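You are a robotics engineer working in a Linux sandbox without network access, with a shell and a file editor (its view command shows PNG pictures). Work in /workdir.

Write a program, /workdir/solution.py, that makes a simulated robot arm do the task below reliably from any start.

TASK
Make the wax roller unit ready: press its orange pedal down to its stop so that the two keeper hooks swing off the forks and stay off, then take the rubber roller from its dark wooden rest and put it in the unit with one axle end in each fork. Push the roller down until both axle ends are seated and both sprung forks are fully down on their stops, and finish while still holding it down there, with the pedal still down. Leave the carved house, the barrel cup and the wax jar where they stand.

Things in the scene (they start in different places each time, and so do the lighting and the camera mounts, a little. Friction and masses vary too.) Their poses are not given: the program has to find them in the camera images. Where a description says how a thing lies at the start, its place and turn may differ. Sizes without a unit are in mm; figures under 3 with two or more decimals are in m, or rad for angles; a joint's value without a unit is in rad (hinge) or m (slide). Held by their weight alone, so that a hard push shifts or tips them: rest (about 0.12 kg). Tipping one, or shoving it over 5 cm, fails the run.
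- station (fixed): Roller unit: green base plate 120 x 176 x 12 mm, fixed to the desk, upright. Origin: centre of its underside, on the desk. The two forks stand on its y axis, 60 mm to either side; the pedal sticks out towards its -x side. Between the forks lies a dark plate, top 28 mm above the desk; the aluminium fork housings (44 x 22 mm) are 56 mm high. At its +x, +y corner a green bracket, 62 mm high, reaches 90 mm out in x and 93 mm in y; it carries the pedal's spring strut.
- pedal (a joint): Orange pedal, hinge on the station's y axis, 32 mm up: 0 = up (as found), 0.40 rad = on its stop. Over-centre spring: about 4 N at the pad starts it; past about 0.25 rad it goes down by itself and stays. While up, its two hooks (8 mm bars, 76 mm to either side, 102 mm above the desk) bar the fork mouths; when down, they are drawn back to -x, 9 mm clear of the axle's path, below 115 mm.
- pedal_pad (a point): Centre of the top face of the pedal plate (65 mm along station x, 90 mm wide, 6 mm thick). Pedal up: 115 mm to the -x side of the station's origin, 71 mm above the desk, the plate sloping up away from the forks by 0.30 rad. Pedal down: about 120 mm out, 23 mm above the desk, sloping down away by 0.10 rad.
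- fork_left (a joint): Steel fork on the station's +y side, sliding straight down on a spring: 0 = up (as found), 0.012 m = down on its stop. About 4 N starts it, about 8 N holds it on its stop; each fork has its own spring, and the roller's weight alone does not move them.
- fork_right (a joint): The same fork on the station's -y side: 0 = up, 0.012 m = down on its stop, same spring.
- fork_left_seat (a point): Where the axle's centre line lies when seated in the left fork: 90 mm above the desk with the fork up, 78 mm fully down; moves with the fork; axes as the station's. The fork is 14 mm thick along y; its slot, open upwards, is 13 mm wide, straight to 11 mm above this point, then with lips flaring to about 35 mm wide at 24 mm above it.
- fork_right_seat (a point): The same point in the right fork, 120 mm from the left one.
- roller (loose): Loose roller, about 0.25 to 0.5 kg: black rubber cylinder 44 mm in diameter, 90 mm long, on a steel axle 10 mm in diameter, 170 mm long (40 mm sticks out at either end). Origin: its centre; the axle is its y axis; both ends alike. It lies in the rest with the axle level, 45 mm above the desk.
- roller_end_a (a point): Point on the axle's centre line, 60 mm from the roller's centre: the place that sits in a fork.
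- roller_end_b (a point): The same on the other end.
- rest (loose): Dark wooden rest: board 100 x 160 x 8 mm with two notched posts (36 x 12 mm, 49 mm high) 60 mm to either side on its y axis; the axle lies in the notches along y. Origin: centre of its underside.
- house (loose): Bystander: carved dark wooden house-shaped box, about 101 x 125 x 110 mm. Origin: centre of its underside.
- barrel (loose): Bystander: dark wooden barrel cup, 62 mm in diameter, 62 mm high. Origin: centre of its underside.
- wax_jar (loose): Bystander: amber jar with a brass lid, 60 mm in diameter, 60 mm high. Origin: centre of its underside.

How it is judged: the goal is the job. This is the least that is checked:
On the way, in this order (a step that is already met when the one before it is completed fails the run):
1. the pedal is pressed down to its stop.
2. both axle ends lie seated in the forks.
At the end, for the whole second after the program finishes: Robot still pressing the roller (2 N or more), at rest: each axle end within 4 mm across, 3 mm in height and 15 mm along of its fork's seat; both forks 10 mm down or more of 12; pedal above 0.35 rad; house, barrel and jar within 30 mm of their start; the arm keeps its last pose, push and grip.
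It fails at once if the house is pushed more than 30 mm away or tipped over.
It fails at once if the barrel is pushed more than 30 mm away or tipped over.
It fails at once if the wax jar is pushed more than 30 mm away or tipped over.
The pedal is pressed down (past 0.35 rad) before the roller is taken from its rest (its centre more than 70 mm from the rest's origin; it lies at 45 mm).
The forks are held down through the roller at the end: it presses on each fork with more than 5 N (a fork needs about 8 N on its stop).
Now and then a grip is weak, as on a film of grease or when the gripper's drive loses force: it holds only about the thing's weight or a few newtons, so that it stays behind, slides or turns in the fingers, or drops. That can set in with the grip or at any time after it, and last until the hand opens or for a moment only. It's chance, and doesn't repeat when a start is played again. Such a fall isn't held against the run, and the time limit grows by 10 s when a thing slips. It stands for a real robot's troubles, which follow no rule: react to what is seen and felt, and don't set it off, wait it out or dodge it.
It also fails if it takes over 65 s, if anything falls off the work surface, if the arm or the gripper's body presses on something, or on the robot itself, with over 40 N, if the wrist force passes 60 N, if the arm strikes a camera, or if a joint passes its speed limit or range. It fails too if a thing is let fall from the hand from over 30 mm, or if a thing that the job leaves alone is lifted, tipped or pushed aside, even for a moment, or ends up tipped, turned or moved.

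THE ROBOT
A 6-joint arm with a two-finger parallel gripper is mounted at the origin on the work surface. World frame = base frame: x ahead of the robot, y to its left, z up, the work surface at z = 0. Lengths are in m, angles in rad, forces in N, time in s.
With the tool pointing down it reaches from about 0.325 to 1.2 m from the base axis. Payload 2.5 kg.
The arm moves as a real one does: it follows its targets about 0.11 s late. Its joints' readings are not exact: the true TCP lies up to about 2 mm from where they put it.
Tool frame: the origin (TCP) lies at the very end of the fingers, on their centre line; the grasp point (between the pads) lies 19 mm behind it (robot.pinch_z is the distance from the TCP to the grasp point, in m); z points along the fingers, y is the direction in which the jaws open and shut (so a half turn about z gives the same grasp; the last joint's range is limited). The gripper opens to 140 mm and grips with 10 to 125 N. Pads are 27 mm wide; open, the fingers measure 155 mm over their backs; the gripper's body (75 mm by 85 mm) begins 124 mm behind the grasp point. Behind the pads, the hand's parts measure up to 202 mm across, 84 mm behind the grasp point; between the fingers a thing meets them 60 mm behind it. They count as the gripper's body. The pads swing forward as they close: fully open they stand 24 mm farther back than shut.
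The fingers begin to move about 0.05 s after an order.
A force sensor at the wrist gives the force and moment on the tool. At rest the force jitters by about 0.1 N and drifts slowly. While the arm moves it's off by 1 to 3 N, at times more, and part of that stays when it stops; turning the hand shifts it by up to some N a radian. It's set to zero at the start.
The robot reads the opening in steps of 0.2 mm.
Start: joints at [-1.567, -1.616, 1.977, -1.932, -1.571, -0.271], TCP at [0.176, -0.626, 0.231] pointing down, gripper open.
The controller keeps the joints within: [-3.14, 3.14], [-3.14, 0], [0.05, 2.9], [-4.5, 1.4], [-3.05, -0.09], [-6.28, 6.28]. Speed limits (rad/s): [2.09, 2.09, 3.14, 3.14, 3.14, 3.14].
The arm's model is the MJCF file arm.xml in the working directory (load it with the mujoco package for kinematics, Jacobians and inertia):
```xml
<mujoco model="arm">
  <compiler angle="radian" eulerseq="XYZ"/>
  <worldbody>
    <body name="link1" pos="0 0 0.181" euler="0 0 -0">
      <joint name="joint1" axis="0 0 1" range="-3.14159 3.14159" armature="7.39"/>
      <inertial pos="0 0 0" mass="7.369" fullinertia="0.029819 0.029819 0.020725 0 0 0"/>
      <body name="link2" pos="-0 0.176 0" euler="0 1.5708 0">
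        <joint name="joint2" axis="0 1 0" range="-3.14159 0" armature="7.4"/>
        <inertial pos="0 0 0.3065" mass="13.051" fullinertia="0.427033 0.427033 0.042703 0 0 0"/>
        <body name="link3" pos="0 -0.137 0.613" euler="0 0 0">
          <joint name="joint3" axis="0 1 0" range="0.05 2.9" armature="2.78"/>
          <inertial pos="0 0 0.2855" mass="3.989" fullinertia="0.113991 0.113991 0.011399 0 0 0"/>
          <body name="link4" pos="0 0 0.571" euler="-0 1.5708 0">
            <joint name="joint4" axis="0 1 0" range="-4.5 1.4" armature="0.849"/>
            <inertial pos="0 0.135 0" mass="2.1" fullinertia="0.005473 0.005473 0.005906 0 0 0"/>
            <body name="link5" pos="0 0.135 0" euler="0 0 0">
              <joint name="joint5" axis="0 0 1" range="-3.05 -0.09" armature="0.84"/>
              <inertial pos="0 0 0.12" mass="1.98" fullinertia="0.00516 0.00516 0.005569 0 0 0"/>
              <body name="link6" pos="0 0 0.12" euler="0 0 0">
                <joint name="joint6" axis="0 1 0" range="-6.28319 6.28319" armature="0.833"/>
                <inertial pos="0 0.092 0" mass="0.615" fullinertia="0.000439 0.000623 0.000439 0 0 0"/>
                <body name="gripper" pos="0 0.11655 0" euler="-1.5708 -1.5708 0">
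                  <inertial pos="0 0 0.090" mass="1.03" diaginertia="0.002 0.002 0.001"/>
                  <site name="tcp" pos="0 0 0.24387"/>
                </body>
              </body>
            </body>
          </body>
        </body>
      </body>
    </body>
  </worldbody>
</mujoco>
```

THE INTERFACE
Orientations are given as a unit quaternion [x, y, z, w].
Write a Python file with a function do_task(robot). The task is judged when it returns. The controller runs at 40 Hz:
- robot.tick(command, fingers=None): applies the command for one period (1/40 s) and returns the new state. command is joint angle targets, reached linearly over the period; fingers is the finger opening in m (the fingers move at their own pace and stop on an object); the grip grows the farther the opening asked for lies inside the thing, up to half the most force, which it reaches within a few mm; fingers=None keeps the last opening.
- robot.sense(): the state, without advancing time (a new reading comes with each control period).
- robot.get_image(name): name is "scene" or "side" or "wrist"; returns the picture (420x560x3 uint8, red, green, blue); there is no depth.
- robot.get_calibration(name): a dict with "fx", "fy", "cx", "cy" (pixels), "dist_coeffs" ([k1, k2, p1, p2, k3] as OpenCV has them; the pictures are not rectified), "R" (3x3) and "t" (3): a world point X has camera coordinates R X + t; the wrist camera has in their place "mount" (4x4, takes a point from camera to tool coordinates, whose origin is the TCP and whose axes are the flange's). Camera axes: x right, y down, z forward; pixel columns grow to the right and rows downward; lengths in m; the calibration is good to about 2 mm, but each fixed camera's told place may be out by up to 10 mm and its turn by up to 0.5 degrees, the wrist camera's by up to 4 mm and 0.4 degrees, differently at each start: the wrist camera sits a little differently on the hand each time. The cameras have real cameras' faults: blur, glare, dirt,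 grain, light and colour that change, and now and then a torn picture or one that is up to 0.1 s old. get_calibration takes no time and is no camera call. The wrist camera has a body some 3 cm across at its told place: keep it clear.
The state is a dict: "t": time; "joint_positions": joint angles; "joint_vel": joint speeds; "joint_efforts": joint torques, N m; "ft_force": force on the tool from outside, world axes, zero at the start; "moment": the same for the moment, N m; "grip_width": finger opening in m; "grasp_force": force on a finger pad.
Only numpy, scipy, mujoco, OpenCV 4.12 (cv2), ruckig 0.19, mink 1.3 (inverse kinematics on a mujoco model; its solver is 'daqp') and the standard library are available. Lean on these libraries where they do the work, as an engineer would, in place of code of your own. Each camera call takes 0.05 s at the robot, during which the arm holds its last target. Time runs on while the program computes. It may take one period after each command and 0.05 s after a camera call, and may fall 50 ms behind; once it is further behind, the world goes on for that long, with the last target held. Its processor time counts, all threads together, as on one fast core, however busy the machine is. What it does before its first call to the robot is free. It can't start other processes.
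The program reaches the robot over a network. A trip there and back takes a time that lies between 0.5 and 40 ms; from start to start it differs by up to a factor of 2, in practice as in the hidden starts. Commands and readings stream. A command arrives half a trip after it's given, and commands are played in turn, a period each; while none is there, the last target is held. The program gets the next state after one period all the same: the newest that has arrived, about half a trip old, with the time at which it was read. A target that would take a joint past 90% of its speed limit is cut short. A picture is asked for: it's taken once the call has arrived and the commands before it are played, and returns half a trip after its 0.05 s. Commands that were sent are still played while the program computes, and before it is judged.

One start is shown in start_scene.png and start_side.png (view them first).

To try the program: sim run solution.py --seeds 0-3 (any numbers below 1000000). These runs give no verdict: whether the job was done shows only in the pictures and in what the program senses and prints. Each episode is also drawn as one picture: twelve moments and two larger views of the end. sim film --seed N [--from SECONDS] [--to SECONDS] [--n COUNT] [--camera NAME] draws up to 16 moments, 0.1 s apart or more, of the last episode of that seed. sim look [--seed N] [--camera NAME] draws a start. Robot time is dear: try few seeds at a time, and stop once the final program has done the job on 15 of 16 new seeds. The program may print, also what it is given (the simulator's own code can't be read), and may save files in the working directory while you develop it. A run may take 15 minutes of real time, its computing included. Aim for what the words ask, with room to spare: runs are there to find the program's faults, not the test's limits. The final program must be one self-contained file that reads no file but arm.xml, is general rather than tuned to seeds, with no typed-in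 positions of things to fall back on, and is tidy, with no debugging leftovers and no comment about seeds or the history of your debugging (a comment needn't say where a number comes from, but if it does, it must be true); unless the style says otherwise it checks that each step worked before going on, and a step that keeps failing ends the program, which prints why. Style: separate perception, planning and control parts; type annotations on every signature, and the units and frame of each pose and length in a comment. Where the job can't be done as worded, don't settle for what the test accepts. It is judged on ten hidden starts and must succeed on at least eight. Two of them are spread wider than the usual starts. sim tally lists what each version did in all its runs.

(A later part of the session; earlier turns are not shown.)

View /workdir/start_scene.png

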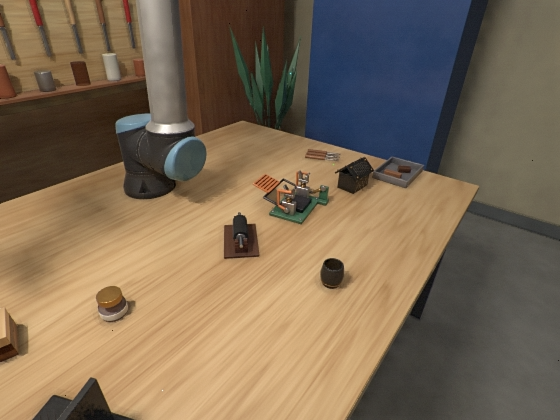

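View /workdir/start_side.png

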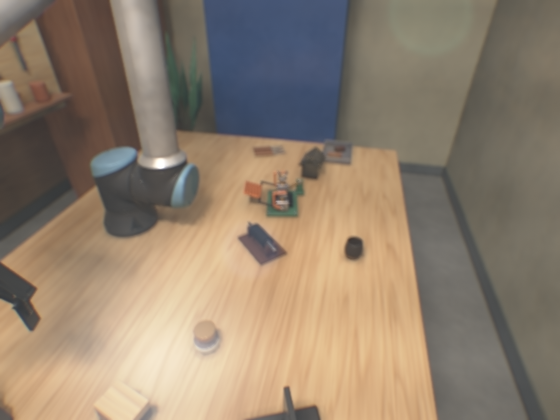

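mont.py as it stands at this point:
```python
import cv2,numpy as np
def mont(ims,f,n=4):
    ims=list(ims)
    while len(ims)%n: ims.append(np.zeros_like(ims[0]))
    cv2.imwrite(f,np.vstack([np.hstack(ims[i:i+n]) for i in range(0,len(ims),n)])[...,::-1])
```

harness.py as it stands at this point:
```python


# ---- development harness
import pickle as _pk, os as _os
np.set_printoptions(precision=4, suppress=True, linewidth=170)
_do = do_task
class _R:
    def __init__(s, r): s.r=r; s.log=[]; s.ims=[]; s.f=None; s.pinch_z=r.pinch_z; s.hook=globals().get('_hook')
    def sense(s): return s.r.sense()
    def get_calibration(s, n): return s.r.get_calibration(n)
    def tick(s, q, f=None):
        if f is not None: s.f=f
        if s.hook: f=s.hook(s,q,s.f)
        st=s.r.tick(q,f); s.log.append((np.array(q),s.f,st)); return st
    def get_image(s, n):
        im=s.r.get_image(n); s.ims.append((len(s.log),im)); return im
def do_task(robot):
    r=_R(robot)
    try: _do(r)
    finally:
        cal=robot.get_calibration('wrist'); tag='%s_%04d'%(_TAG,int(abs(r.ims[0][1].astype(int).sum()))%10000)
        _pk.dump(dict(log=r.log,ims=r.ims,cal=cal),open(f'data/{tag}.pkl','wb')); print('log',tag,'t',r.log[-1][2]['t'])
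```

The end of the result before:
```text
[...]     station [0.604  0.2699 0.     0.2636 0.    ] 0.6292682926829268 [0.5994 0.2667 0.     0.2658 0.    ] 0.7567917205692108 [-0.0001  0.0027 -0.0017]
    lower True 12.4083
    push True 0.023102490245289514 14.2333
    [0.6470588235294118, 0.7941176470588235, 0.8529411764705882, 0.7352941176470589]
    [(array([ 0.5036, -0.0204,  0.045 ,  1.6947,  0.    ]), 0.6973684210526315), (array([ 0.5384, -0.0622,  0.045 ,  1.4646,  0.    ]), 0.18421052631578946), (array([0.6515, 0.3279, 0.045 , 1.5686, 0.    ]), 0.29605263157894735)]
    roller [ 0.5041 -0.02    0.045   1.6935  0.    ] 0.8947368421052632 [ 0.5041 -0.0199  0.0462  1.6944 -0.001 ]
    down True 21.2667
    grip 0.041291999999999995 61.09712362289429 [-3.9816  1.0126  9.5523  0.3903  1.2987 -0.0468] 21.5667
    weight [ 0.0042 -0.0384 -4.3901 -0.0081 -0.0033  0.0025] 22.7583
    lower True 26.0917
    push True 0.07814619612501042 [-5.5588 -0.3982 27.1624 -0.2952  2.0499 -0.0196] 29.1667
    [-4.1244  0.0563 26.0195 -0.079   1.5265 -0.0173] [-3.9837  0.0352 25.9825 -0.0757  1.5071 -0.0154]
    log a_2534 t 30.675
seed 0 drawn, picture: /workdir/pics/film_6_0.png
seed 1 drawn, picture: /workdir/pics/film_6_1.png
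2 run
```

```bash
cd /workdir; cat > pl.py <<'E'
exec(open('solution.py').read())
import pickle,sys
from mont import mont
np.set_printoptions(precision=2,suppress=True,linewidth=170)
d=pickle.load(open(f'data/{sys.argv[1]}.pkl','rb')); k=Kinematics()
t0,t1,st=float(sys.argv[2]),float(sys.argv[3]),int(sys.argv[4])
for q,f,s in [l for l in d['log'] if t0<=l[2]['t']<=t1][::st]:
    c=pose_of(k.tool(q)); p=pose_of(k.tool(s['joint_positions'])); R=matrix(p*[1,1,1,1,0])[:3,:3]
    print('%.2f cz %.2f'%(s['t'],c[2]*1e3),p*1e3,'F',s['ft_force']@R,'M',s['moment']@R,'w %.1f g %.1f'%(s['grip_width']*1e3,s['grasp_force']))
mont([im for _,im in d['ims'][1::3]],'m.png',4)
E
python pl.py a_5413 11.5 15 3; echo; python pl.py a_2534 21 22.3 2; echo; python pl.py a_5413 26 31 3
```

View /workdir/m.png

View /workdir/pics/film_6_0.png

```text
11.52 cz 96.00 [ 432.55 -165.32   96.   1277.05   -0.  ] F [-3.56  1.15 -0.22] M [0.04 0.13 0.03] w 0.0 g 0.0
11.59 cz 96.00 [ 432.55 -165.31   96.   1277.05   -0.  ] F [-3.53  1.15 -0.1 ] M [0.05 0.12 0.04] w 0.0 g 0.0
11.67 cz 95.21 [ 432.56 -165.32   95.99 1277.05    0.01] F [-3.79  1.17 -0.13] M [0.04 0.11 0.02] w 0.0 g 0.0
11.74 cz 91.17 [ 432.63 -165.38   95.41 1277.06    0.1 ] F [-4.19  0.42  0.56] M [0.03 0.13 0.02] w 0.0 g 0.0
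11.82 cz 86.22 [ 432.71 -165.45   92.69 1277.07    0.18] F [-3.89  1.02  0.59] M [0.02 0.12 0.03] w 0.0 g 0.0
11.89 cz 81.27 [ 432.67 -165.41   88.37 1277.07    0.14] F [-4.15 -0.04 -0.36] M [0.01 0.12 0.03] w 0.0 g 0.0
11.97 cz 76.32 [ 432.61 -165.36   83.53 1277.06    0.07] F [-3.53  0.49 -0.59] M [0.02 0.1  0.04] w 0.0 g 0.0
12.04 cz 71.37 [ 432.58 -165.34   78.59 1277.06    0.03] F [-3.59  0.98 -0.43] M [0.03 0.1  0.03] w 0.0 g 0.0
12.12 cz 66.42 [ 432.58 -165.34   73.64 1277.05    0.02] F [-3.25  2.52  4.95] M [0.76 0.04 0.05] w 0.0 g 2.1
12.19 cz 61.47 [ 432.62 -165.42   68.8  1277.05    0.17] F [-3.92  2.32  1.4 ] M [0.49 0.13 0.04] w 0.0 g 0.7
12.27 cz 56.52 [ 432.61 -165.43   63.85 1277.05    0.19] F [-2.7   2.46  4.16] M [0.6  0.08 0.03] w 0.0 g 1.9
12.34 cz 51.57 [ 432.59 -165.41   58.87 1277.05    0.16] F [-2.96  2.85  4.46] M [0.83 0.16 0.05] w 0.0 g 1.7
12.42 cz 46.62 [ 432.58 -165.39   53.9  1277.05    0.13] F [-2.83  3.61  3.06] M [0.67 0.15 0.03] w 0.0 g 1.4
12.49 cz 41.67 [ 432.57 -165.37   48.93 1277.05    0.09] F [-2.14  1.39  1.92] M [0.23 0.09 0.03] w 0.0 g 0.7
12.57 cz 36.72 [ 432.57 -165.35   43.96 1277.05    0.06] F [-2.02  2.55  1.  ] M [0.41 0.12 0.04] w 0.0 g 0.5
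12.64 cz 31.79 [ 432.57 -165.34   38.99 1277.05    0.03] F [-3.05  1.92  0.86] M [0.21 0.12 0.02] w 0.0 g 0.3
12.72 cz 28.48 [ 432.56 -165.32   34.09 1277.05   -0.01] F [-3.81  1.01 -0.48] M [0.02 0.1  0.03] w 0.0 g 0.0
12.79 cz 28.14 [ 432.45 -165.23   30.22 1277.02   -0.15] F [-2.93  1.05 -0.97] M [0.02 0.1  0.02] w 0.0 g 0.0
12.87 cz 27.82 [ 432.42 -165.2    28.59 1277.02   -0.17] F [-3.55  0.79 -0.14] M [0.03 0.12 0.04] w 0.0 g 0.0
12.94 cz 27.53 [ 432.48 -165.26   28.   1277.03   -0.1 ] F [-3.63  0.59  0.07] M [0.02 0.11 0.03] w 0.0 g 0.0
13.02 cz 27.24 [ 432.53 -165.29   27.66 1277.04   -0.04] F [-3.64  0.2   0.07] M [0.02 0.11 0.03] w 0.0 g 0.0
13.09 cz 26.95 [ 432.55 -165.31   27.37 1277.05   -0.02] F [-3.25  0.49  0.17] M [0.03 0.11 0.03] w 0.0 g 0.0
13.17 cz 26.67 [ 432.55 -165.31   27.08 1277.05   -0.01] F [-3.31  0.72  0.4 ] M [0.01 0.11 0.03] w 0.0 g 0.0
13.24 cz 26.38 [ 432.55 -165.31   26.8  1277.05   -0.  ] F [-3.49  0.65  0.04] M [0.02 0.12 0.04] w 0.0 g 0.0
13.32 cz 26.09 [ 432.56 -165.32   26.51 1277.05    0.  ] F [-3.85  0.56  0.09] M [0.03 0.13 0.04] w 0.0 g 0.0
13.39 cz 25.80 [ 432.55 -165.32   26.22 1277.05    0.  ] F [-3.57  0.68  0.2 ] M [0.03 0.13 0.03] w 0.0 g 0.0
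13.47 cz 25.51 [ 432.55 -165.31   25.93 1277.05   -0.  ] F [-3.37  1.3   0.13] M [0.04 0.11 0.05] w 0.0 g 0.0
13.54 cz 25.22 [ 432.56 -165.32   25.65 1277.05    0.  ] F [-3.23  1.32  0.13] M [0.05 0.12 0.05] w 0.0 g 0.0
13.62 cz 24.93 [ 432.55 -165.32   25.36 1277.05   -0.  ] F [-3.34  1.07 -0.02] M [0.04 0.11 0.04] w 0.0 g 0.0
13.69 cz 24.64 [ 432.56 -165.32   25.07 1277.05    0.  ] F [-3.28  0.84  0.19] M [0.03 0.12 0.03] w 0.0 g 0.0
13.77 cz 24.35 [ 432.55 -165.32   24.77 1277.05    0.  ] F [-3.45  0.79  0.2 ] M [0.03 0.12 0.04] w 0.0 g 0.0
13.84 cz 24.05 [ 432.55 -165.32   24.48 1277.05    0.  ] F [-3.56  0.81  0.05] M [0.02 0.11 0.03] w 0.0 g 0.0
13.92 cz 23.76 [ 432.55 -165.32   24.19 1277.05    0.  ] F [-3.5   1.12  0.07] M [0.04 0.12 0.03] w 0.0 g 0.0
13.99 cz 23.48 [ 432.55 -165.31   23.9  1277.05    0.  ] F [-3.32  1.21  0.56] M [0.04 0.12 0.02] w 0.0 g 0.0
14.07 cz 23.19 [ 432.55 -165.32   23.61 1277.05    0.  ] F [-3.    1.06  0.23] M [0.03 0.11 0.03] w 0.0 g 0.0
14.14 cz 22.91 [ 432.56 -165.31   23.32 1277.05   -0.  ] F [-3.03  0.98 -0.15] M [0.03 0.12 0.03] w 0.0 g 0.0
14.22 cz 22.67 [ 432.64 -165.38   23.13 1277.06    0.06] F [-2.14  2.68  6.07] M [ 0.63 -0.32  0.02] w -0.0 g 3.0
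14.29 cz 22.62 [ 432.75 -165.44   23.02 1277.1     0.12] F [-0.73  4.86 11.02] M [ 1.34 -0.74  0.06] w -0.0 g 5.6
14.37 cz 22.69 [ 432.8  -165.46   22.98 1277.12    0.16] F [-0.47  5.97 13.01] M [ 1.7  -0.9   0.05] w -0.0 g 6.6
14.44 cz 22.78 [ 432.79 -165.46   23.   1277.13    0.17] F [-0.61  5.65 12.07] M [ 1.66 -0.82  0.05] w -0.0 g 6.2
14.52 cz 22.83 [ 432.77 -165.44   23.03 1277.13    0.16] F [-1.04  5.19 10.47] M [ 1.45 -0.68  0.04] w -0.0 g 5.3
14.59 cz 22.84 [ 432.74 -165.43   23.06 1277.12    0.15] F [-1.28  4.6   9.01] M [ 1.26 -0.6   0.03] w -0.0 g 4.7
14.67 cz 22.81 [ 432.73 -165.42   23.07 1277.11    0.14] F [-1.6   4.31  8.89] M [ 1.2  -0.57  0.03] w -0.0 g 4.5
14.74 cz 23.60 [ 432.73 -165.43   23.07 1277.11    0.14] F [-1.6   4.26  8.42] M [ 1.19 -0.55  0.06] w -0.0 g 4.4
14.82 cz 29.08 [ 432.54 -165.29   23.57 1277.07   -0.04] F [-3.36  1.09 -0.64] M [0.02 0.11 0.03] w -0.0 g 0.0
14.89 cz 42.21 [ 432.28 -165.09   27.23 1277.     -0.38] F [-4.12  0.89 -2.52] M [0.03 0.11 0.04] w -0.0 g 0.0
14.97 cz 63.06 [ 432.13 -164.98   37.08 1276.96   -0.69] F [-3.53  1.52 -1.62] M [0.04 0.12 0.04] w -0.0 g 0.0

21.02 cz 36.46 [ 504.11  -19.99   44.79 1693.51    0.01] F [2.26 0.67 0.49] M [ 0.01 -0.01  0.02] w 75.0 g 0.0
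21.07 cz 32.33 [ 504.11  -20.     40.66 1693.51    0.01] F [1.84 1.18 0.48] M [ 0.01 -0.02  0.03] w 75.0 g 0.0
21.12 cz 28.23 [ 504.11  -20.     36.54 1693.5     0.01] F [2.89 0.93 0.03] M [ 0.01 -0.02  0.03] w 75.0 g 0.0
21.17 cz 24.80 [ 504.1   -19.99   32.43 1693.51    0.  ] F [ 2.26  0.78 -0.82] M [ 0.   -0.01  0.02] w 75.0 g 0.0
21.22 cz 23.22 [ 504.04  -19.98   28.6  1693.49   -0.06] F [ 2.29  1.63 -0.74] M [ 0.   -0.01  0.03] w 75.0 g 0.0
21.27 cz 23.00 [ 503.92  -19.93   25.66 1693.48   -0.2 ] F [ 3.1   0.77 -1.33] M [ 0.01 -0.01  0.04] w 75.0 g 0.0
21.32 cz 23.00 [ 503.85  -19.91   24.05 1693.47   -0.25] F [ 2.29  1.32 -0.43] M [ 0.   -0.02  0.02] w 75.0 g 0.0
21.37 cz 23.00 [ 503.88  -19.92   23.33 1693.47   -0.24] F [ 2.21  0.86 -0.19] M [-0.01 -0.01  0.03] w 65.1 g 0.0
21.42 cz 23.00 [ 503.95  -19.94   23.08 1693.48   -0.17] F [2.45 0.86 0.32] M [ 0.01 -0.02  0.01] w 52.6 g 0.0
21.47 cz 23.00 [ 504.01  -19.99   23.03 1693.47   -0.04] F [ 6.57 10.76 24.4 ] M [ 3.2  -1.51 -0.1 ] w 41.3 g 58.0
21.52 cz 23.00 [ 504.28  -20.08   23.25 1693.5     0.23] F [4.14 4.84 9.79] M [ 1.29 -0.56 -0.01] w 41.3 g 61.1
21.57 cz 23.00 [ 504.28  -20.08   23.26 1693.51    0.25] F [3.92 4.74 9.49] M [ 1.24 -0.56 -0.02] w 41.3 g 61.1
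21.62 cz 23.23 [ 504.28  -20.08   23.27 1693.51    0.27] F [4.09 4.62 9.32] M [ 1.21 -0.54 -0.  ] w 41.3 g 61.1
21.67 cz 24.87 [ 504.25  -20.06   23.36 1693.51    0.22] F [2.95 2.6  4.61] M [ 0.51 -0.19 -0.  ] w 41.3 g 61.2
21.72 cz 29.27 [ 504.    -19.97   23.91 1693.48   -0.08] F [ 2.16  0.89 -5.17] M [-0.02  0.    0.03] w 41.1 g 61.8
21.77 cz 37.15 [ 503.49  -19.76   25.89 1693.45   -0.65] F [ 2.1   0.72 -6.71] M [ 0.04 -0.03  0.02] w 41.1 g 61.9
21.82 cz 48.49 [ 503.2   -19.66   30.57 1693.43   -1.02] F [ 2.69  0.9  -6.59] M [ 0.01 -0.02  0.02] w 41.1 g 61.9
21.87 cz 62.60 [ 503.11  -19.63   38.42 1693.41   -1.24] F [ 1.12  1.54 -6.6 ] M [ 0.02 -0.01  0.03] w 41.1 g 61.9
21.92 cz 78.10 [ 503.19  -19.66   49.37 1693.42   -1.29] F [ 2.15  2.55 -6.4 ] M [ 0.01 -0.01  0.03] w 41.1 g 61.9
21.97 cz 93.59 [ 503.42  -19.74   62.75 1693.44   -1.16] F [ 1.83  1.64 -6.6 ] M [ 0.   -0.    0.02] w 41.1 g 61.9
22.02 cz 107.67 [ 503.72  -19.85   77.48 1693.48   -0.89] F [ 2.44  1.73 -5.43] M [-0.   -0.01  0.02] w 41.1 g 61.9
22.07 cz 118.97 [ 504.02  -19.95   92.24 1693.51   -0.54] F [ 1.44 -1.41 -4.  ] M [-0.02 -0.01  0.03] w 41.1 g 61.9
22.12 cz 126.81 [ 504.27  -20.04  105.68 1693.54   -0.14] F [ 3.28 -0.4  -3.78] M [-0.01 -0.    0.02] w 41.1 g 61.9
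22.17 cz 131.17 [ 504.44  -20.1   116.64 1693.57    0.2 ] F [ 3.25  0.02 -2.35] M [-0.   -0.01  0.02] w 41.1 g 61.9
22.22 cz 132.78 [ 504.49  -20.12  124.49 1693.58    0.42] F [ 2.48 -0.22 -1.55] M [-0.01 -0.01  0.02] w 41.1 g 61.9
22.27 cz 133.00 [ 504.44  -20.1   129.21 1693.58    0.47] F [ 2.35 -0.43 -2.7 ] M [ 0.01 -0.    0.02] w 41.1 g 61.9

26.00 cz 123.71 [ 548.26 -200.21  127.56 1277.05   -0.2 ] F [-3.36  1.12 -3.3 ] M [0.02 0.1  0.02] w 40.9 g 63.7
26.07 cz 120.82 [ 548.23 -200.19  124.69 1277.05   -0.24] F [-3.52  0.73 -3.34] M [0.01 0.09 0.04] w 40.9 g 63.7
26.15 cz 117.93 [ 548.22 -200.18  121.81 1277.05   -0.25] F [-3.85  0.26 -4.2 ] M [0.04 0.11 0.04] w 40.9 g 63.7
26.23 cz 115.05 [ 548.21 -200.18  118.92 1277.05   -0.25] F [-3.67  1.19 -3.85] M [0.03 0.11 0.02] w 40.9 g 63.7
26.30 cz 112.16 [ 548.21 -200.18  116.03 1277.05   -0.25] F [-3.05  0.68 -4.51] M [0.02 0.11 0.03] w 40.9 g 63.7
26.38 cz 109.27 [ 548.21 -200.18  113.14 1277.05   -0.26] F [-4.21  0.23 -3.49] M [0.03 0.12 0.04] w 40.9 g 63.7
26.45 cz 106.38 [ 548.21 -200.18  110.26 1277.05   -0.26] F [-3.66  0.48 -3.86] M [0.03 0.11 0.03] w 40.9 g 63.7
26.52 cz 103.50 [ 548.21 -200.18  107.37 1277.05   -0.26] F [-2.58  0.97 -4.19] M [0.02 0.11 0.04] w 40.9 g 63.7
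26.60 cz 100.61 [ 548.21 -200.18  104.48 1277.05   -0.26] F [-3.42  1.32 -3.4 ] M [0.02 0.12 0.03] w 40.9 g 63.7
26.68 cz 97.72 [ 548.21 -200.18  101.6  1277.05   -0.25] F [-2.75  1.23 -3.87] M [0.02 0.11 0.04] w 40.9 g 63.7
26.75 cz 94.83 [ 548.21 -200.17   98.71 1277.05   -0.26] F [-4.03  0.51 -4.08] M [0.   0.12 0.04] w 40.9 g 63.7
26.82 cz 91.95 [ 548.21 -200.17   95.83 1277.05   -0.26] F [-4.05  1.53 -3.92] M [0.03 0.12 0.03] w 40.9 g 63.7
26.90 cz 89.06 [ 548.21 -200.18   92.94 1277.05   -0.25] F [-3.38  1.24 -4.15] M [0.03 0.12 0.03] w 40.9 g 63.7
26.98 cz 86.17 [ 548.21 -200.18   90.06 1277.05   -0.25] F [-3.61  1.18 -3.53] M [0.03 0.1  0.02] w 40.9 g 63.7
27.05 cz 83.28 [ 548.2  -200.17   87.17 1277.05   -0.25] F [-3.66  0.78 -3.81] M [0.02 0.09 0.03] w 40.9 g 63.7
27.12 cz 80.61 [ 548.21 -200.17   84.29 1277.05   -0.25] F [-3.11  0.54 -4.24] M [0.03 0.11 0.03] w 40.9 g 63.7
27.20 cz 80.00 [ 548.16 -200.15   81.6  1277.04   -0.29] F [-3.62  1.36 -4.02] M [0.03 0.11 0.04] w 40.9 g 63.7
27.27 cz 79.10 [ 548.1  -200.1    80.05 1277.04   -0.35] F [-3.13  0.36 -4.44] M [0.02 0.1  0.03] w 40.9 g 63.7
27.35 cz 78.20 [ 548.16 -200.15   79.16 1277.05   -0.29] F [-3.1   0.63 -4.28] M [0.02 0.1  0.04] w 40.9 g 63.7
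27.43 cz 77.30 [ 548.19 -200.16   78.28 1277.05   -0.27] F [-3.09  0.68 -3.66] M [0.01 0.11 0.03] w 40.9 g 63.7
27.50 cz 76.42 [ 548.2  -200.17   77.39 1277.05   -0.26] F [-2.73  0.77 -3.3 ] M [0.03 0.1  0.02] w 40.9 g 63.7
27.57 cz 75.53 [ 548.2  -200.17   76.51 1277.05   -0.25] F [-2.9   1.06 -3.47] M [0.04 0.1  0.03] w 40.9 g 63.7
27.65 cz 74.65 [ 548.2  -200.17   75.62 1277.05   -0.25] F [-3.32  1.06 -3.74] M [0.05 0.12 0.02] w 40.9 g 63.7
27.73 cz 73.75 [ 548.2  -200.17   74.74 1277.05   -0.25] F [-3.29  1.12 -4.05] M [0.03 0.12 0.05] w 40.9 g 63.7
27.80 cz 72.86 [ 548.2  -200.17   73.85 1277.05   -0.25] F [-3.19  0.93 -3.73] M [0.04 0.11 0.03] w 40.9 g 63.7
27.88 cz 71.97 [ 548.2  -200.17   72.95 1277.05   -0.25] F [-3.56  1.05 -3.72] M [0.04 0.11 0.03] w 40.9 g 63.7
27.95 cz 71.07 [ 548.2  -200.17   72.06 1277.05   -0.25] F [-3.68  0.97 -3.59] M [0.04 0.12 0.03] w 40.9 g 63.7
28.02 cz 70.18 [ 548.2  -200.17   71.17 1277.05   -0.25] F [-3.13  0.71 -3.6 ] M [0.04 0.11 0.04] w 40.9 g 63.7
28.10 cz 69.33 [ 548.26 -200.21   70.36 1277.06   -0.19] F [-2.02  4.32  5.09] M [ 1.38 -0.32  0.01] w 40.9 g 64.5
28.18 cz 68.69 [ 548.29 -200.24   69.67 1277.08   -0.12] F [-1.79  5.04  4.57] M [ 1.49 -0.35  0.03] w 40.9 g 64.6
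28.25 cz 68.05 [ 548.28 -200.24   69.   1277.09   -0.1 ] F [-1.97  4.9   4.75] M [ 1.4  -0.4   0.02] w 40.9 g 64.6
28.32 cz 67.42 [ 548.25 -200.24   68.4  1277.1    -0.08] F [-1.56  4.31  5.76] M [ 1.25 -0.46  0.02] w 40.9 g 64.6
28.40 cz 66.82 [ 548.23 -200.23   67.82 1277.11   -0.07] F [-1.4   3.78  6.17] M [ 1.09 -0.54  0.02] w 40.9 g 64.5
28.48 cz 66.23 [ 548.21 -200.24   67.26 1277.11   -0.06] F [-1.58  3.52  6.14] M [ 1.   -0.59  0.01] w 40.9 g 64.6
28.55 cz 65.64 [ 548.2  -200.24   66.71 1277.12   -0.05] F [-1.26  3.15  6.29] M [ 0.92 -0.63  0.01] w 40.9 g 64.6
28.62 cz 65.05 [ 548.19 -200.24   66.15 1277.13   -0.05] F [-0.8   2.9   6.46] M [ 0.86 -0.7   0.01] w 40.9 g 64.7
28.70 cz 64.48 [ 548.18 -200.24   65.59 1277.13   -0.04] F [-0.5   2.9   7.41] M [ 0.87 -0.73  0.01] w 40.9 g 64.7
28.77 cz 63.92 [ 548.18 -200.24   65.04 1277.13   -0.03] F [-0.29  3.38  7.55] M [ 0.87 -0.78  0.01] w 40.9 g 64.7
28.85 cz 63.37 [ 548.17 -200.24   64.5  1277.14   -0.03] F [-0.45  3.16  7.59] M [ 0.84 -0.8   0.01] w 40.9 g 64.8
28.93 cz 62.82 [ 548.17 -200.24   63.97 1277.14   -0.02] F [-0.43  2.93  8.3 ] M [ 0.82 -0.84  0.  ] w 40.9 g 64.8
29.00 cz 62.30 [ 548.15 -200.24   63.45 1277.15   -0.02] F [-0.38  2.53  8.81] M [ 0.78 -0.87  0.01] w 40.9 g 64.8
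29.07 cz 61.78 [ 548.15 -200.24   62.95 1277.15   -0.01] F [-0.41  2.53  8.74] M [ 0.75 -0.9   0.01] w 40.9 g 64.9
29.15 cz 61.27 [ 548.15 -200.24   62.45 1277.16   -0.01] F [-0.59  2.52  9.05] M [ 0.75 -0.92  0.02] w 40.9 g 64.9
29.23 cz 60.77 [ 548.14 -200.24   61.95 1277.16   -0.  ] F [-0.85  2.98  9.12] M [ 0.76 -0.95  0.03] w 40.9 g 64.9
29.30 cz 60.27 [ 548.14 -200.24   61.47 1277.16    0.  ] F [-0.3   2.98  9.56] M [ 0.75 -0.98  0.01] w 40.9 g 64.9
29.38 cz 59.79 [ 548.13 -200.24   60.99 1277.17    0.01] F [-0.2   3.01  9.88] M [ 0.74 -1.03  0.01] w 40.9 g 65.0
29.45 cz 59.31 [ 548.13 -200.24   60.52 1277.17    0.01] F [ 0.07  2.86 10.09] M [ 0.74 -1.05  0.  ] w 40.9 g 65.0
29.52 cz 58.84 [ 548.12 -200.24   60.06 1277.17    0.02] F [ 0.5   3.1  10.04] M [ 0.75 -1.09  0.  ] w 40.9 g 65.0
29.60 cz 58.36 [ 548.12 -200.24   59.6  1277.18    0.02] F [ 0.31  3.16 10.24] M [ 0.71 -1.11  0.  ] w 40.9 g 65.0
29.68 cz 57.89 [ 548.11 -200.24   59.15 1277.18    0.03] F [ 0.36  2.74 10.51] M [ 0.68 -1.15  0.01] w 40.9 g 65.1
29.75 cz 57.43 [ 548.11 -200.24   58.7  1277.19    0.03] F [ 0.99  2.56 11.13] M [ 0.66 -1.19 -0.  ] w 40.9 g 65.1
29.82 cz 56.99 [ 548.1  -200.25   58.26 1277.19    0.04] F [ 1.21  2.71 11.63] M [ 0.67 -1.21  0.01] w 40.9 g 65.1
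29.90 cz 56.70 [ 548.18 -200.3    58.01 1277.21    0.13] F [ 2.97  8.49 23.38] M [ 2.67 -1.9  -0.  ] w 40.9 g 66.3
29.98 cz 56.68 [ 548.21 -200.34   57.91 1277.26    0.24] F [ 3.96 10.3  27.97] M [ 3.3  -2.2  -0.01] w 40.9 g 66.7
30.05 cz 56.73 [ 548.16 -200.33   57.92 1277.28    0.27] F [ 3.82  7.62 25.6 ] M [ 2.39 -2.2  -0.  ] w 40.9 g 66.5
30.12 cz 56.72 [ 548.07 -200.3    57.97 1277.29    0.25] F [ 3.53  4.51 22.45] M [ 1.26 -2.13  0.01] w 40.9 g 66.1
30.20 cz 56.72 [ 548.03 -200.29   57.99 1277.3     0.23] F [ 3.45  3.24 21.17] M [ 0.87 -2.11 -0.01] w 40.9 g 66.0
30.27 cz 56.72 [ 548.02 -200.29   57.99 1277.3     0.22] F [ 3.51  3.01 21.27] M [ 0.8  -2.13 -0.01] w 40.9 g 66.0
30.35 cz 56.72 [ 548.02 -200.28   57.99 1277.3     0.21] F [ 3.59  2.98 20.96] M [ 0.81 -2.13  0.  ] w 40.9 g 66.0
30.43 cz 56.72 [ 548.02 -200.29   57.99 1277.3     0.21] F [ 3.63  3.05 21.08] M [ 0.8  -2.13  0.01] w 40.9 g 66.0
30.50 cz 56.72 [ 548.02 -200.29   57.99 1277.3     0.21] F [ 3.55  2.95 21.13] M [ 0.78 -2.13  0.01] w 40.9 g 66.0
30.57 cz 56.72 [ 548.02 -200.29   57.99 1277.3     0.21] F [ 3.39  3.04 21.1 ] M [ 0.79 -2.15  0.  ] w 40.9 g 66.0
30.65 cz 56.72 [ 548.02 -200.28   57.99 1277.3     0.21] F [ 3.65  2.9  21.18] M [ 0.8  -2.14  0.  ] w 40.9 g 66.0
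30.73 cz 56.72 [ 548.02 -200.28   57.99 1277.3     0.21] F [ 3.46  2.9  21.12] M [ 0.8  -2.13 -0.01] w 40.9 g 66.0
30.80 cz 56.72 [ 548.02 -200.28   57.99 1277.3     0.21] F [ 3.49  3.03 20.96] M [ 0.8  -2.13  0.01] w 40.9 g 66.0
30.88 cz 56.72 [ 548.02 -200.28   57.99 1277.3     0.21] F [ 3.51  2.94 21.14] M [ 0.79 -2.14  0.  ] w 40.9 g 66.0
30.95 cz 56.72 [ 548.02 -200.29   57.99 1277.3     0.21] F [ 3.51  3.06 21.31] M [ 0.79 -2.13  0.02] w 40.9 g 66.0
```

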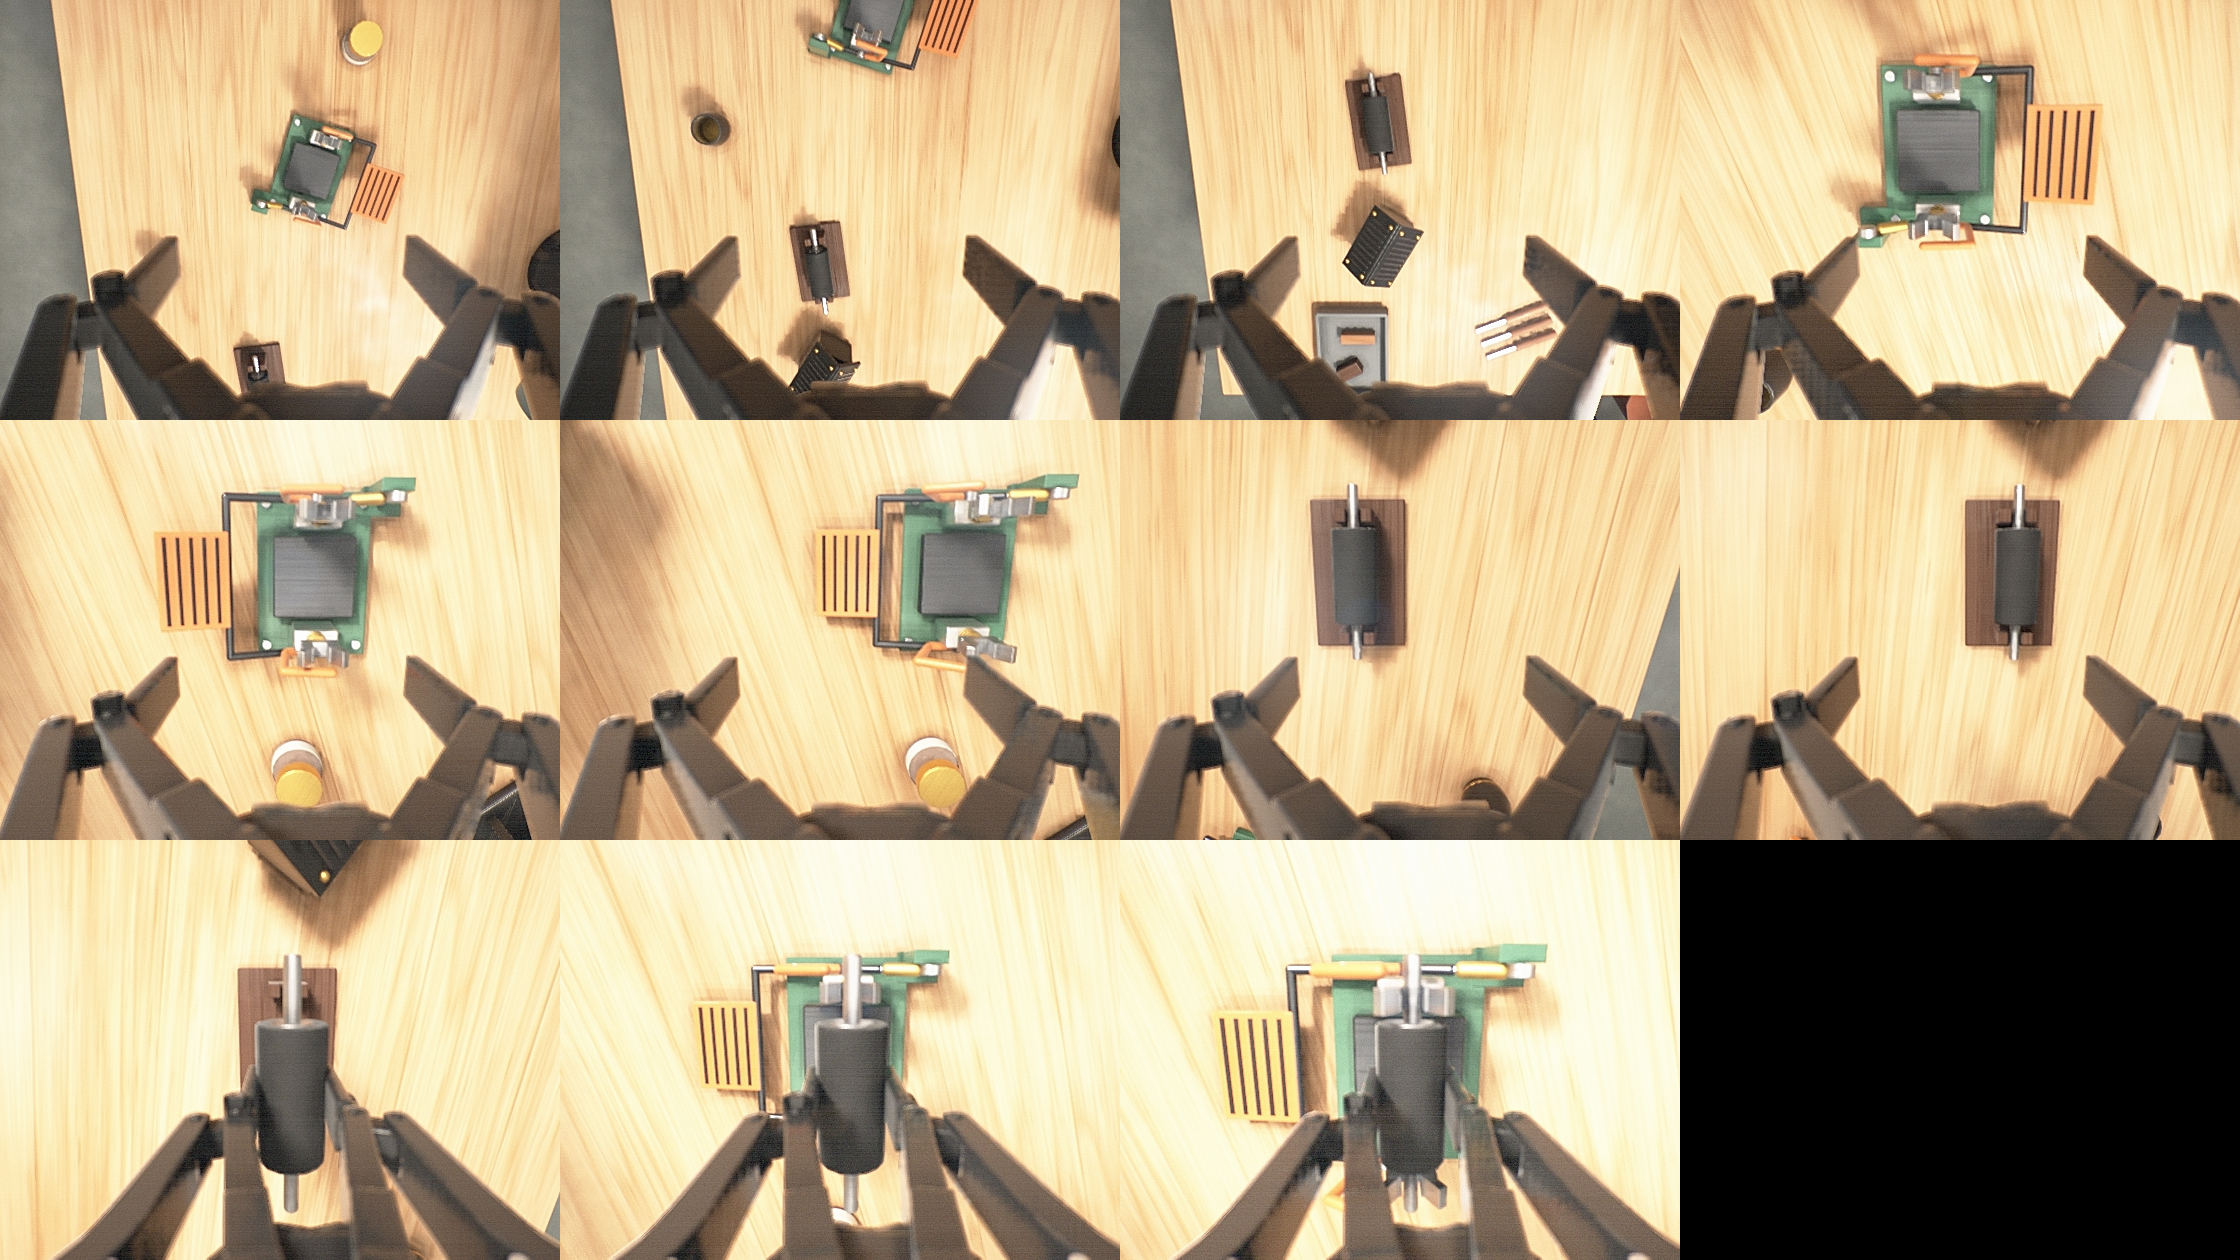

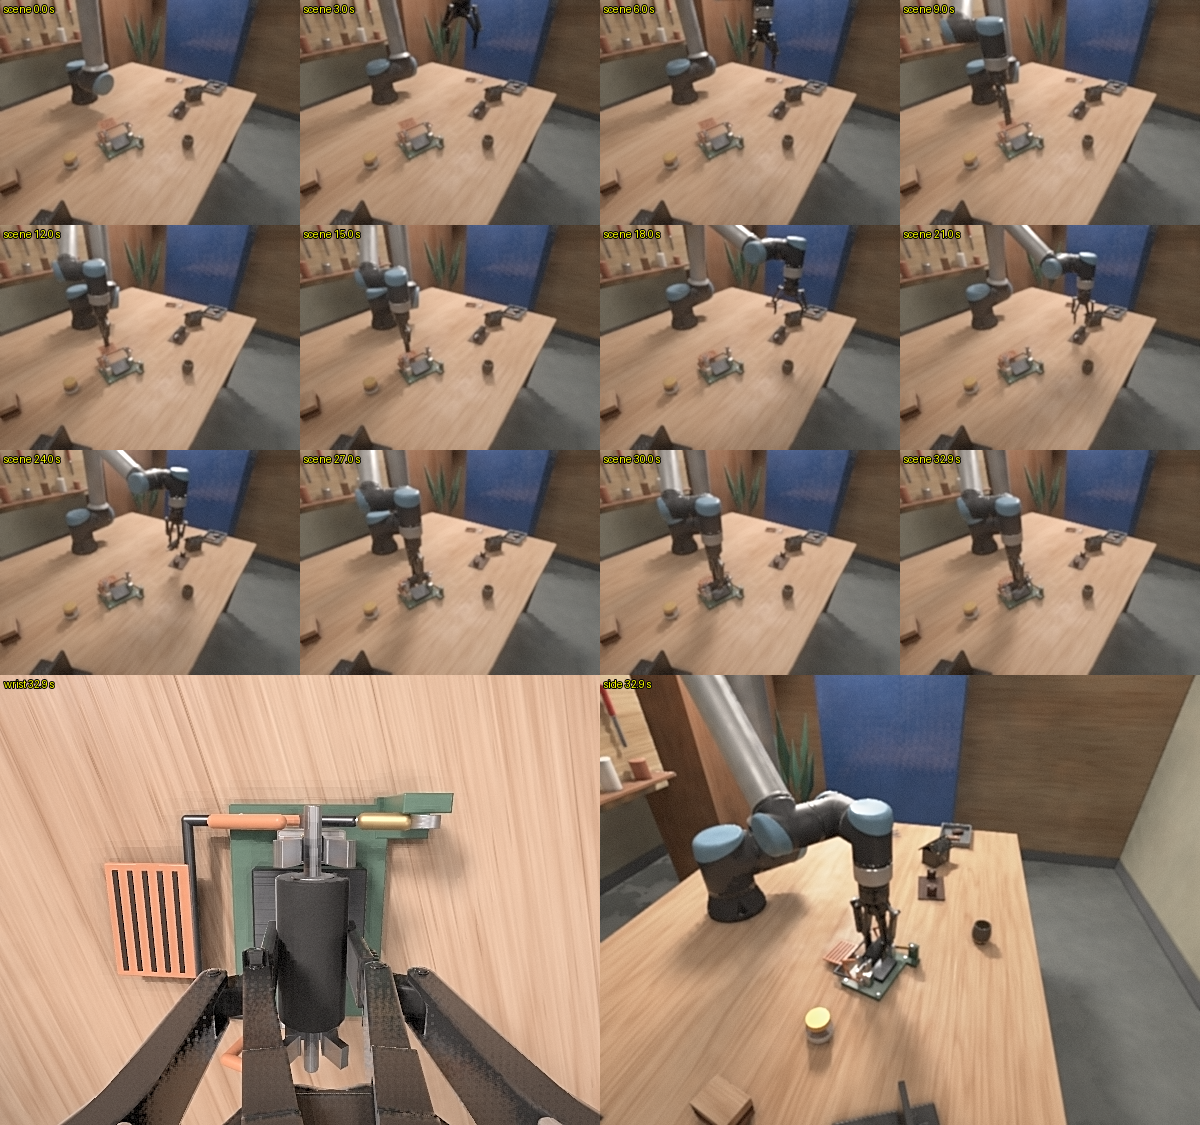

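```bash
cd /workdir; cat > lib.py <<'E'
exec(open('solution.py').read())
import pickle,sys,glob,time
from mont import mont
np.set_printoptions(precision=4,suppress=True,linewidth=170)
K=Kinematics()
def load(tag):
    d=pickle.load(open(tag if tag.endswith('pkl') else f'data/{tag}.pkl','rb')); G={}
    for n,im in d['ims']: G.setdefault(n,[]).append(im)
    out=[]
    for n,ims in G.items():
        s=d['log'][min(n,len(d['log'])-1)][2]; out.append((ims,K.tool(s['joint_positions']),s))
    return d,Vision(d['cal']),out
def draw(im,vis,tool,shape,pose,s=2):
    tc=np.linalg.inv(tool@vis.mount)@matrix(pose)
    o=shape(np.linalg.inv(tc)[:3,3]); 
    for u,v in vis.pixels(apply(tc,o.points)): cv2.circle(im,(int((u+.5)*s),int((v+.5)*s)),1,(255,0,255),-1)
def calib(vis,G):
    V=[make_view(i,t,True) for i,t,s in G[:5]]
    g=vis.search(V[:3],station_shape,0,2*np.pi,1)[0]
    m=vis.fit(V,station_shape,g,(.01,.01,0,.1,0),calibrate=True); vis.mount=m.mount; return m.pose
E
cat > t3.py <<'E'
exec(open('lib.py').read())
out=[]
for tag in ['a_5413','a_2534']:
    d,vis,G=load(tag); st=calib(vis,G)
    for ims,T,s in G[8:]:
        v=make_view(ims,FINGERS_DOWN,False)
        for g in [(0,0,.022,0,0),(0,0,.012,0,0),(0,0,.022,0,.1)]:
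            m=vis.fit([v],roller_shape,np.array(g),(.003,.001,.01,.005,.2)); print(m.pose,m.support)
        im=cv2.resize(ims[0],None,fx=2,fy=2,interpolation=cv2.INTER_CUBIC); draw(im,vis,FINGERS_DOWN,roller_shape,m.pose); out.append(im[180:800,380:780])
    L=[s for q,f,s in d['log']]; F=np.array([s['ft_force'] for s in L]); M=np.array([s['moment'] for s in L]); t=np.array([s['t'] for s in L])
    sel=(t>13.8)&(t<14.8); print(np.polyfit(F[sel,1],M[sel,0],1),np.polyfit(F[sel,0],M[sel,1],1))
mont(out,'m.png',3)
E
python t3.py
```

View /workdir/m.png

```text
[ 0.0008 -0.      0.0189 -0.0018  0.0171] 0.6973684210526315
[ 0.0008 -0.      0.0187 -0.0023  0.0192] 0.6710526315789473
[ 0.0014  0.001   0.0191 -0.0082  0.1733] 0.6973684210526315
[ 0.0006 -0.0003  0.0181 -0.0062  0.0536] 0.6710526315789473
[ 0.0005 -0.0003  0.0178 -0.0064  0.0568] 0.6578947368421053
[ 0.0005 -0.0003  0.0179 -0.0061  0.0568] 0.6710526315789473
[ 0.0025 -0.001   0.0191  0.      0.2368] 0.47368421052631576
[ 0.0017 -0.0004  0.0183 -0.007   0.0574] 0.5526315789473685
[ 0.0027 -0.0008  0.0191 -0.0018  0.2393] 0.5
[0.3534 0.9247] [-0.3406 -0.5909]
[-0.0007  0.0006  0.0192 -0.0012  0.0146] 0.8552631578947368
[-0.0007  0.0006  0.0191 -0.0014  0.0142] 0.8552631578947368
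[-0.0007  0.0006  0.0191 -0.0015  0.0158] 0.8552631578947368
[-0.0003 -0.0003  0.0193 -0.0056  0.0371] 0.6973684210526315
[-0.0004 -0.0003  0.0188 -0.0057  0.0397] 0.7105263157894737
[-0.0003 -0.0003  0.0192 -0.0054  0.0377] 0.6973684210526315
[ 0.0013 -0.0001  0.0215 -0.0014  0.0269] 0.5921052631578947
[ 0.0017 -0.      0.0216 -0.0023  0.0334] 0.5789473684210527
[ 0.002  -0.0001  0.0222 -0.0025  0.029 ] 0.5921052631578947
[ 0.1291 -0.3958] [-0.3374 -0.3892]
```

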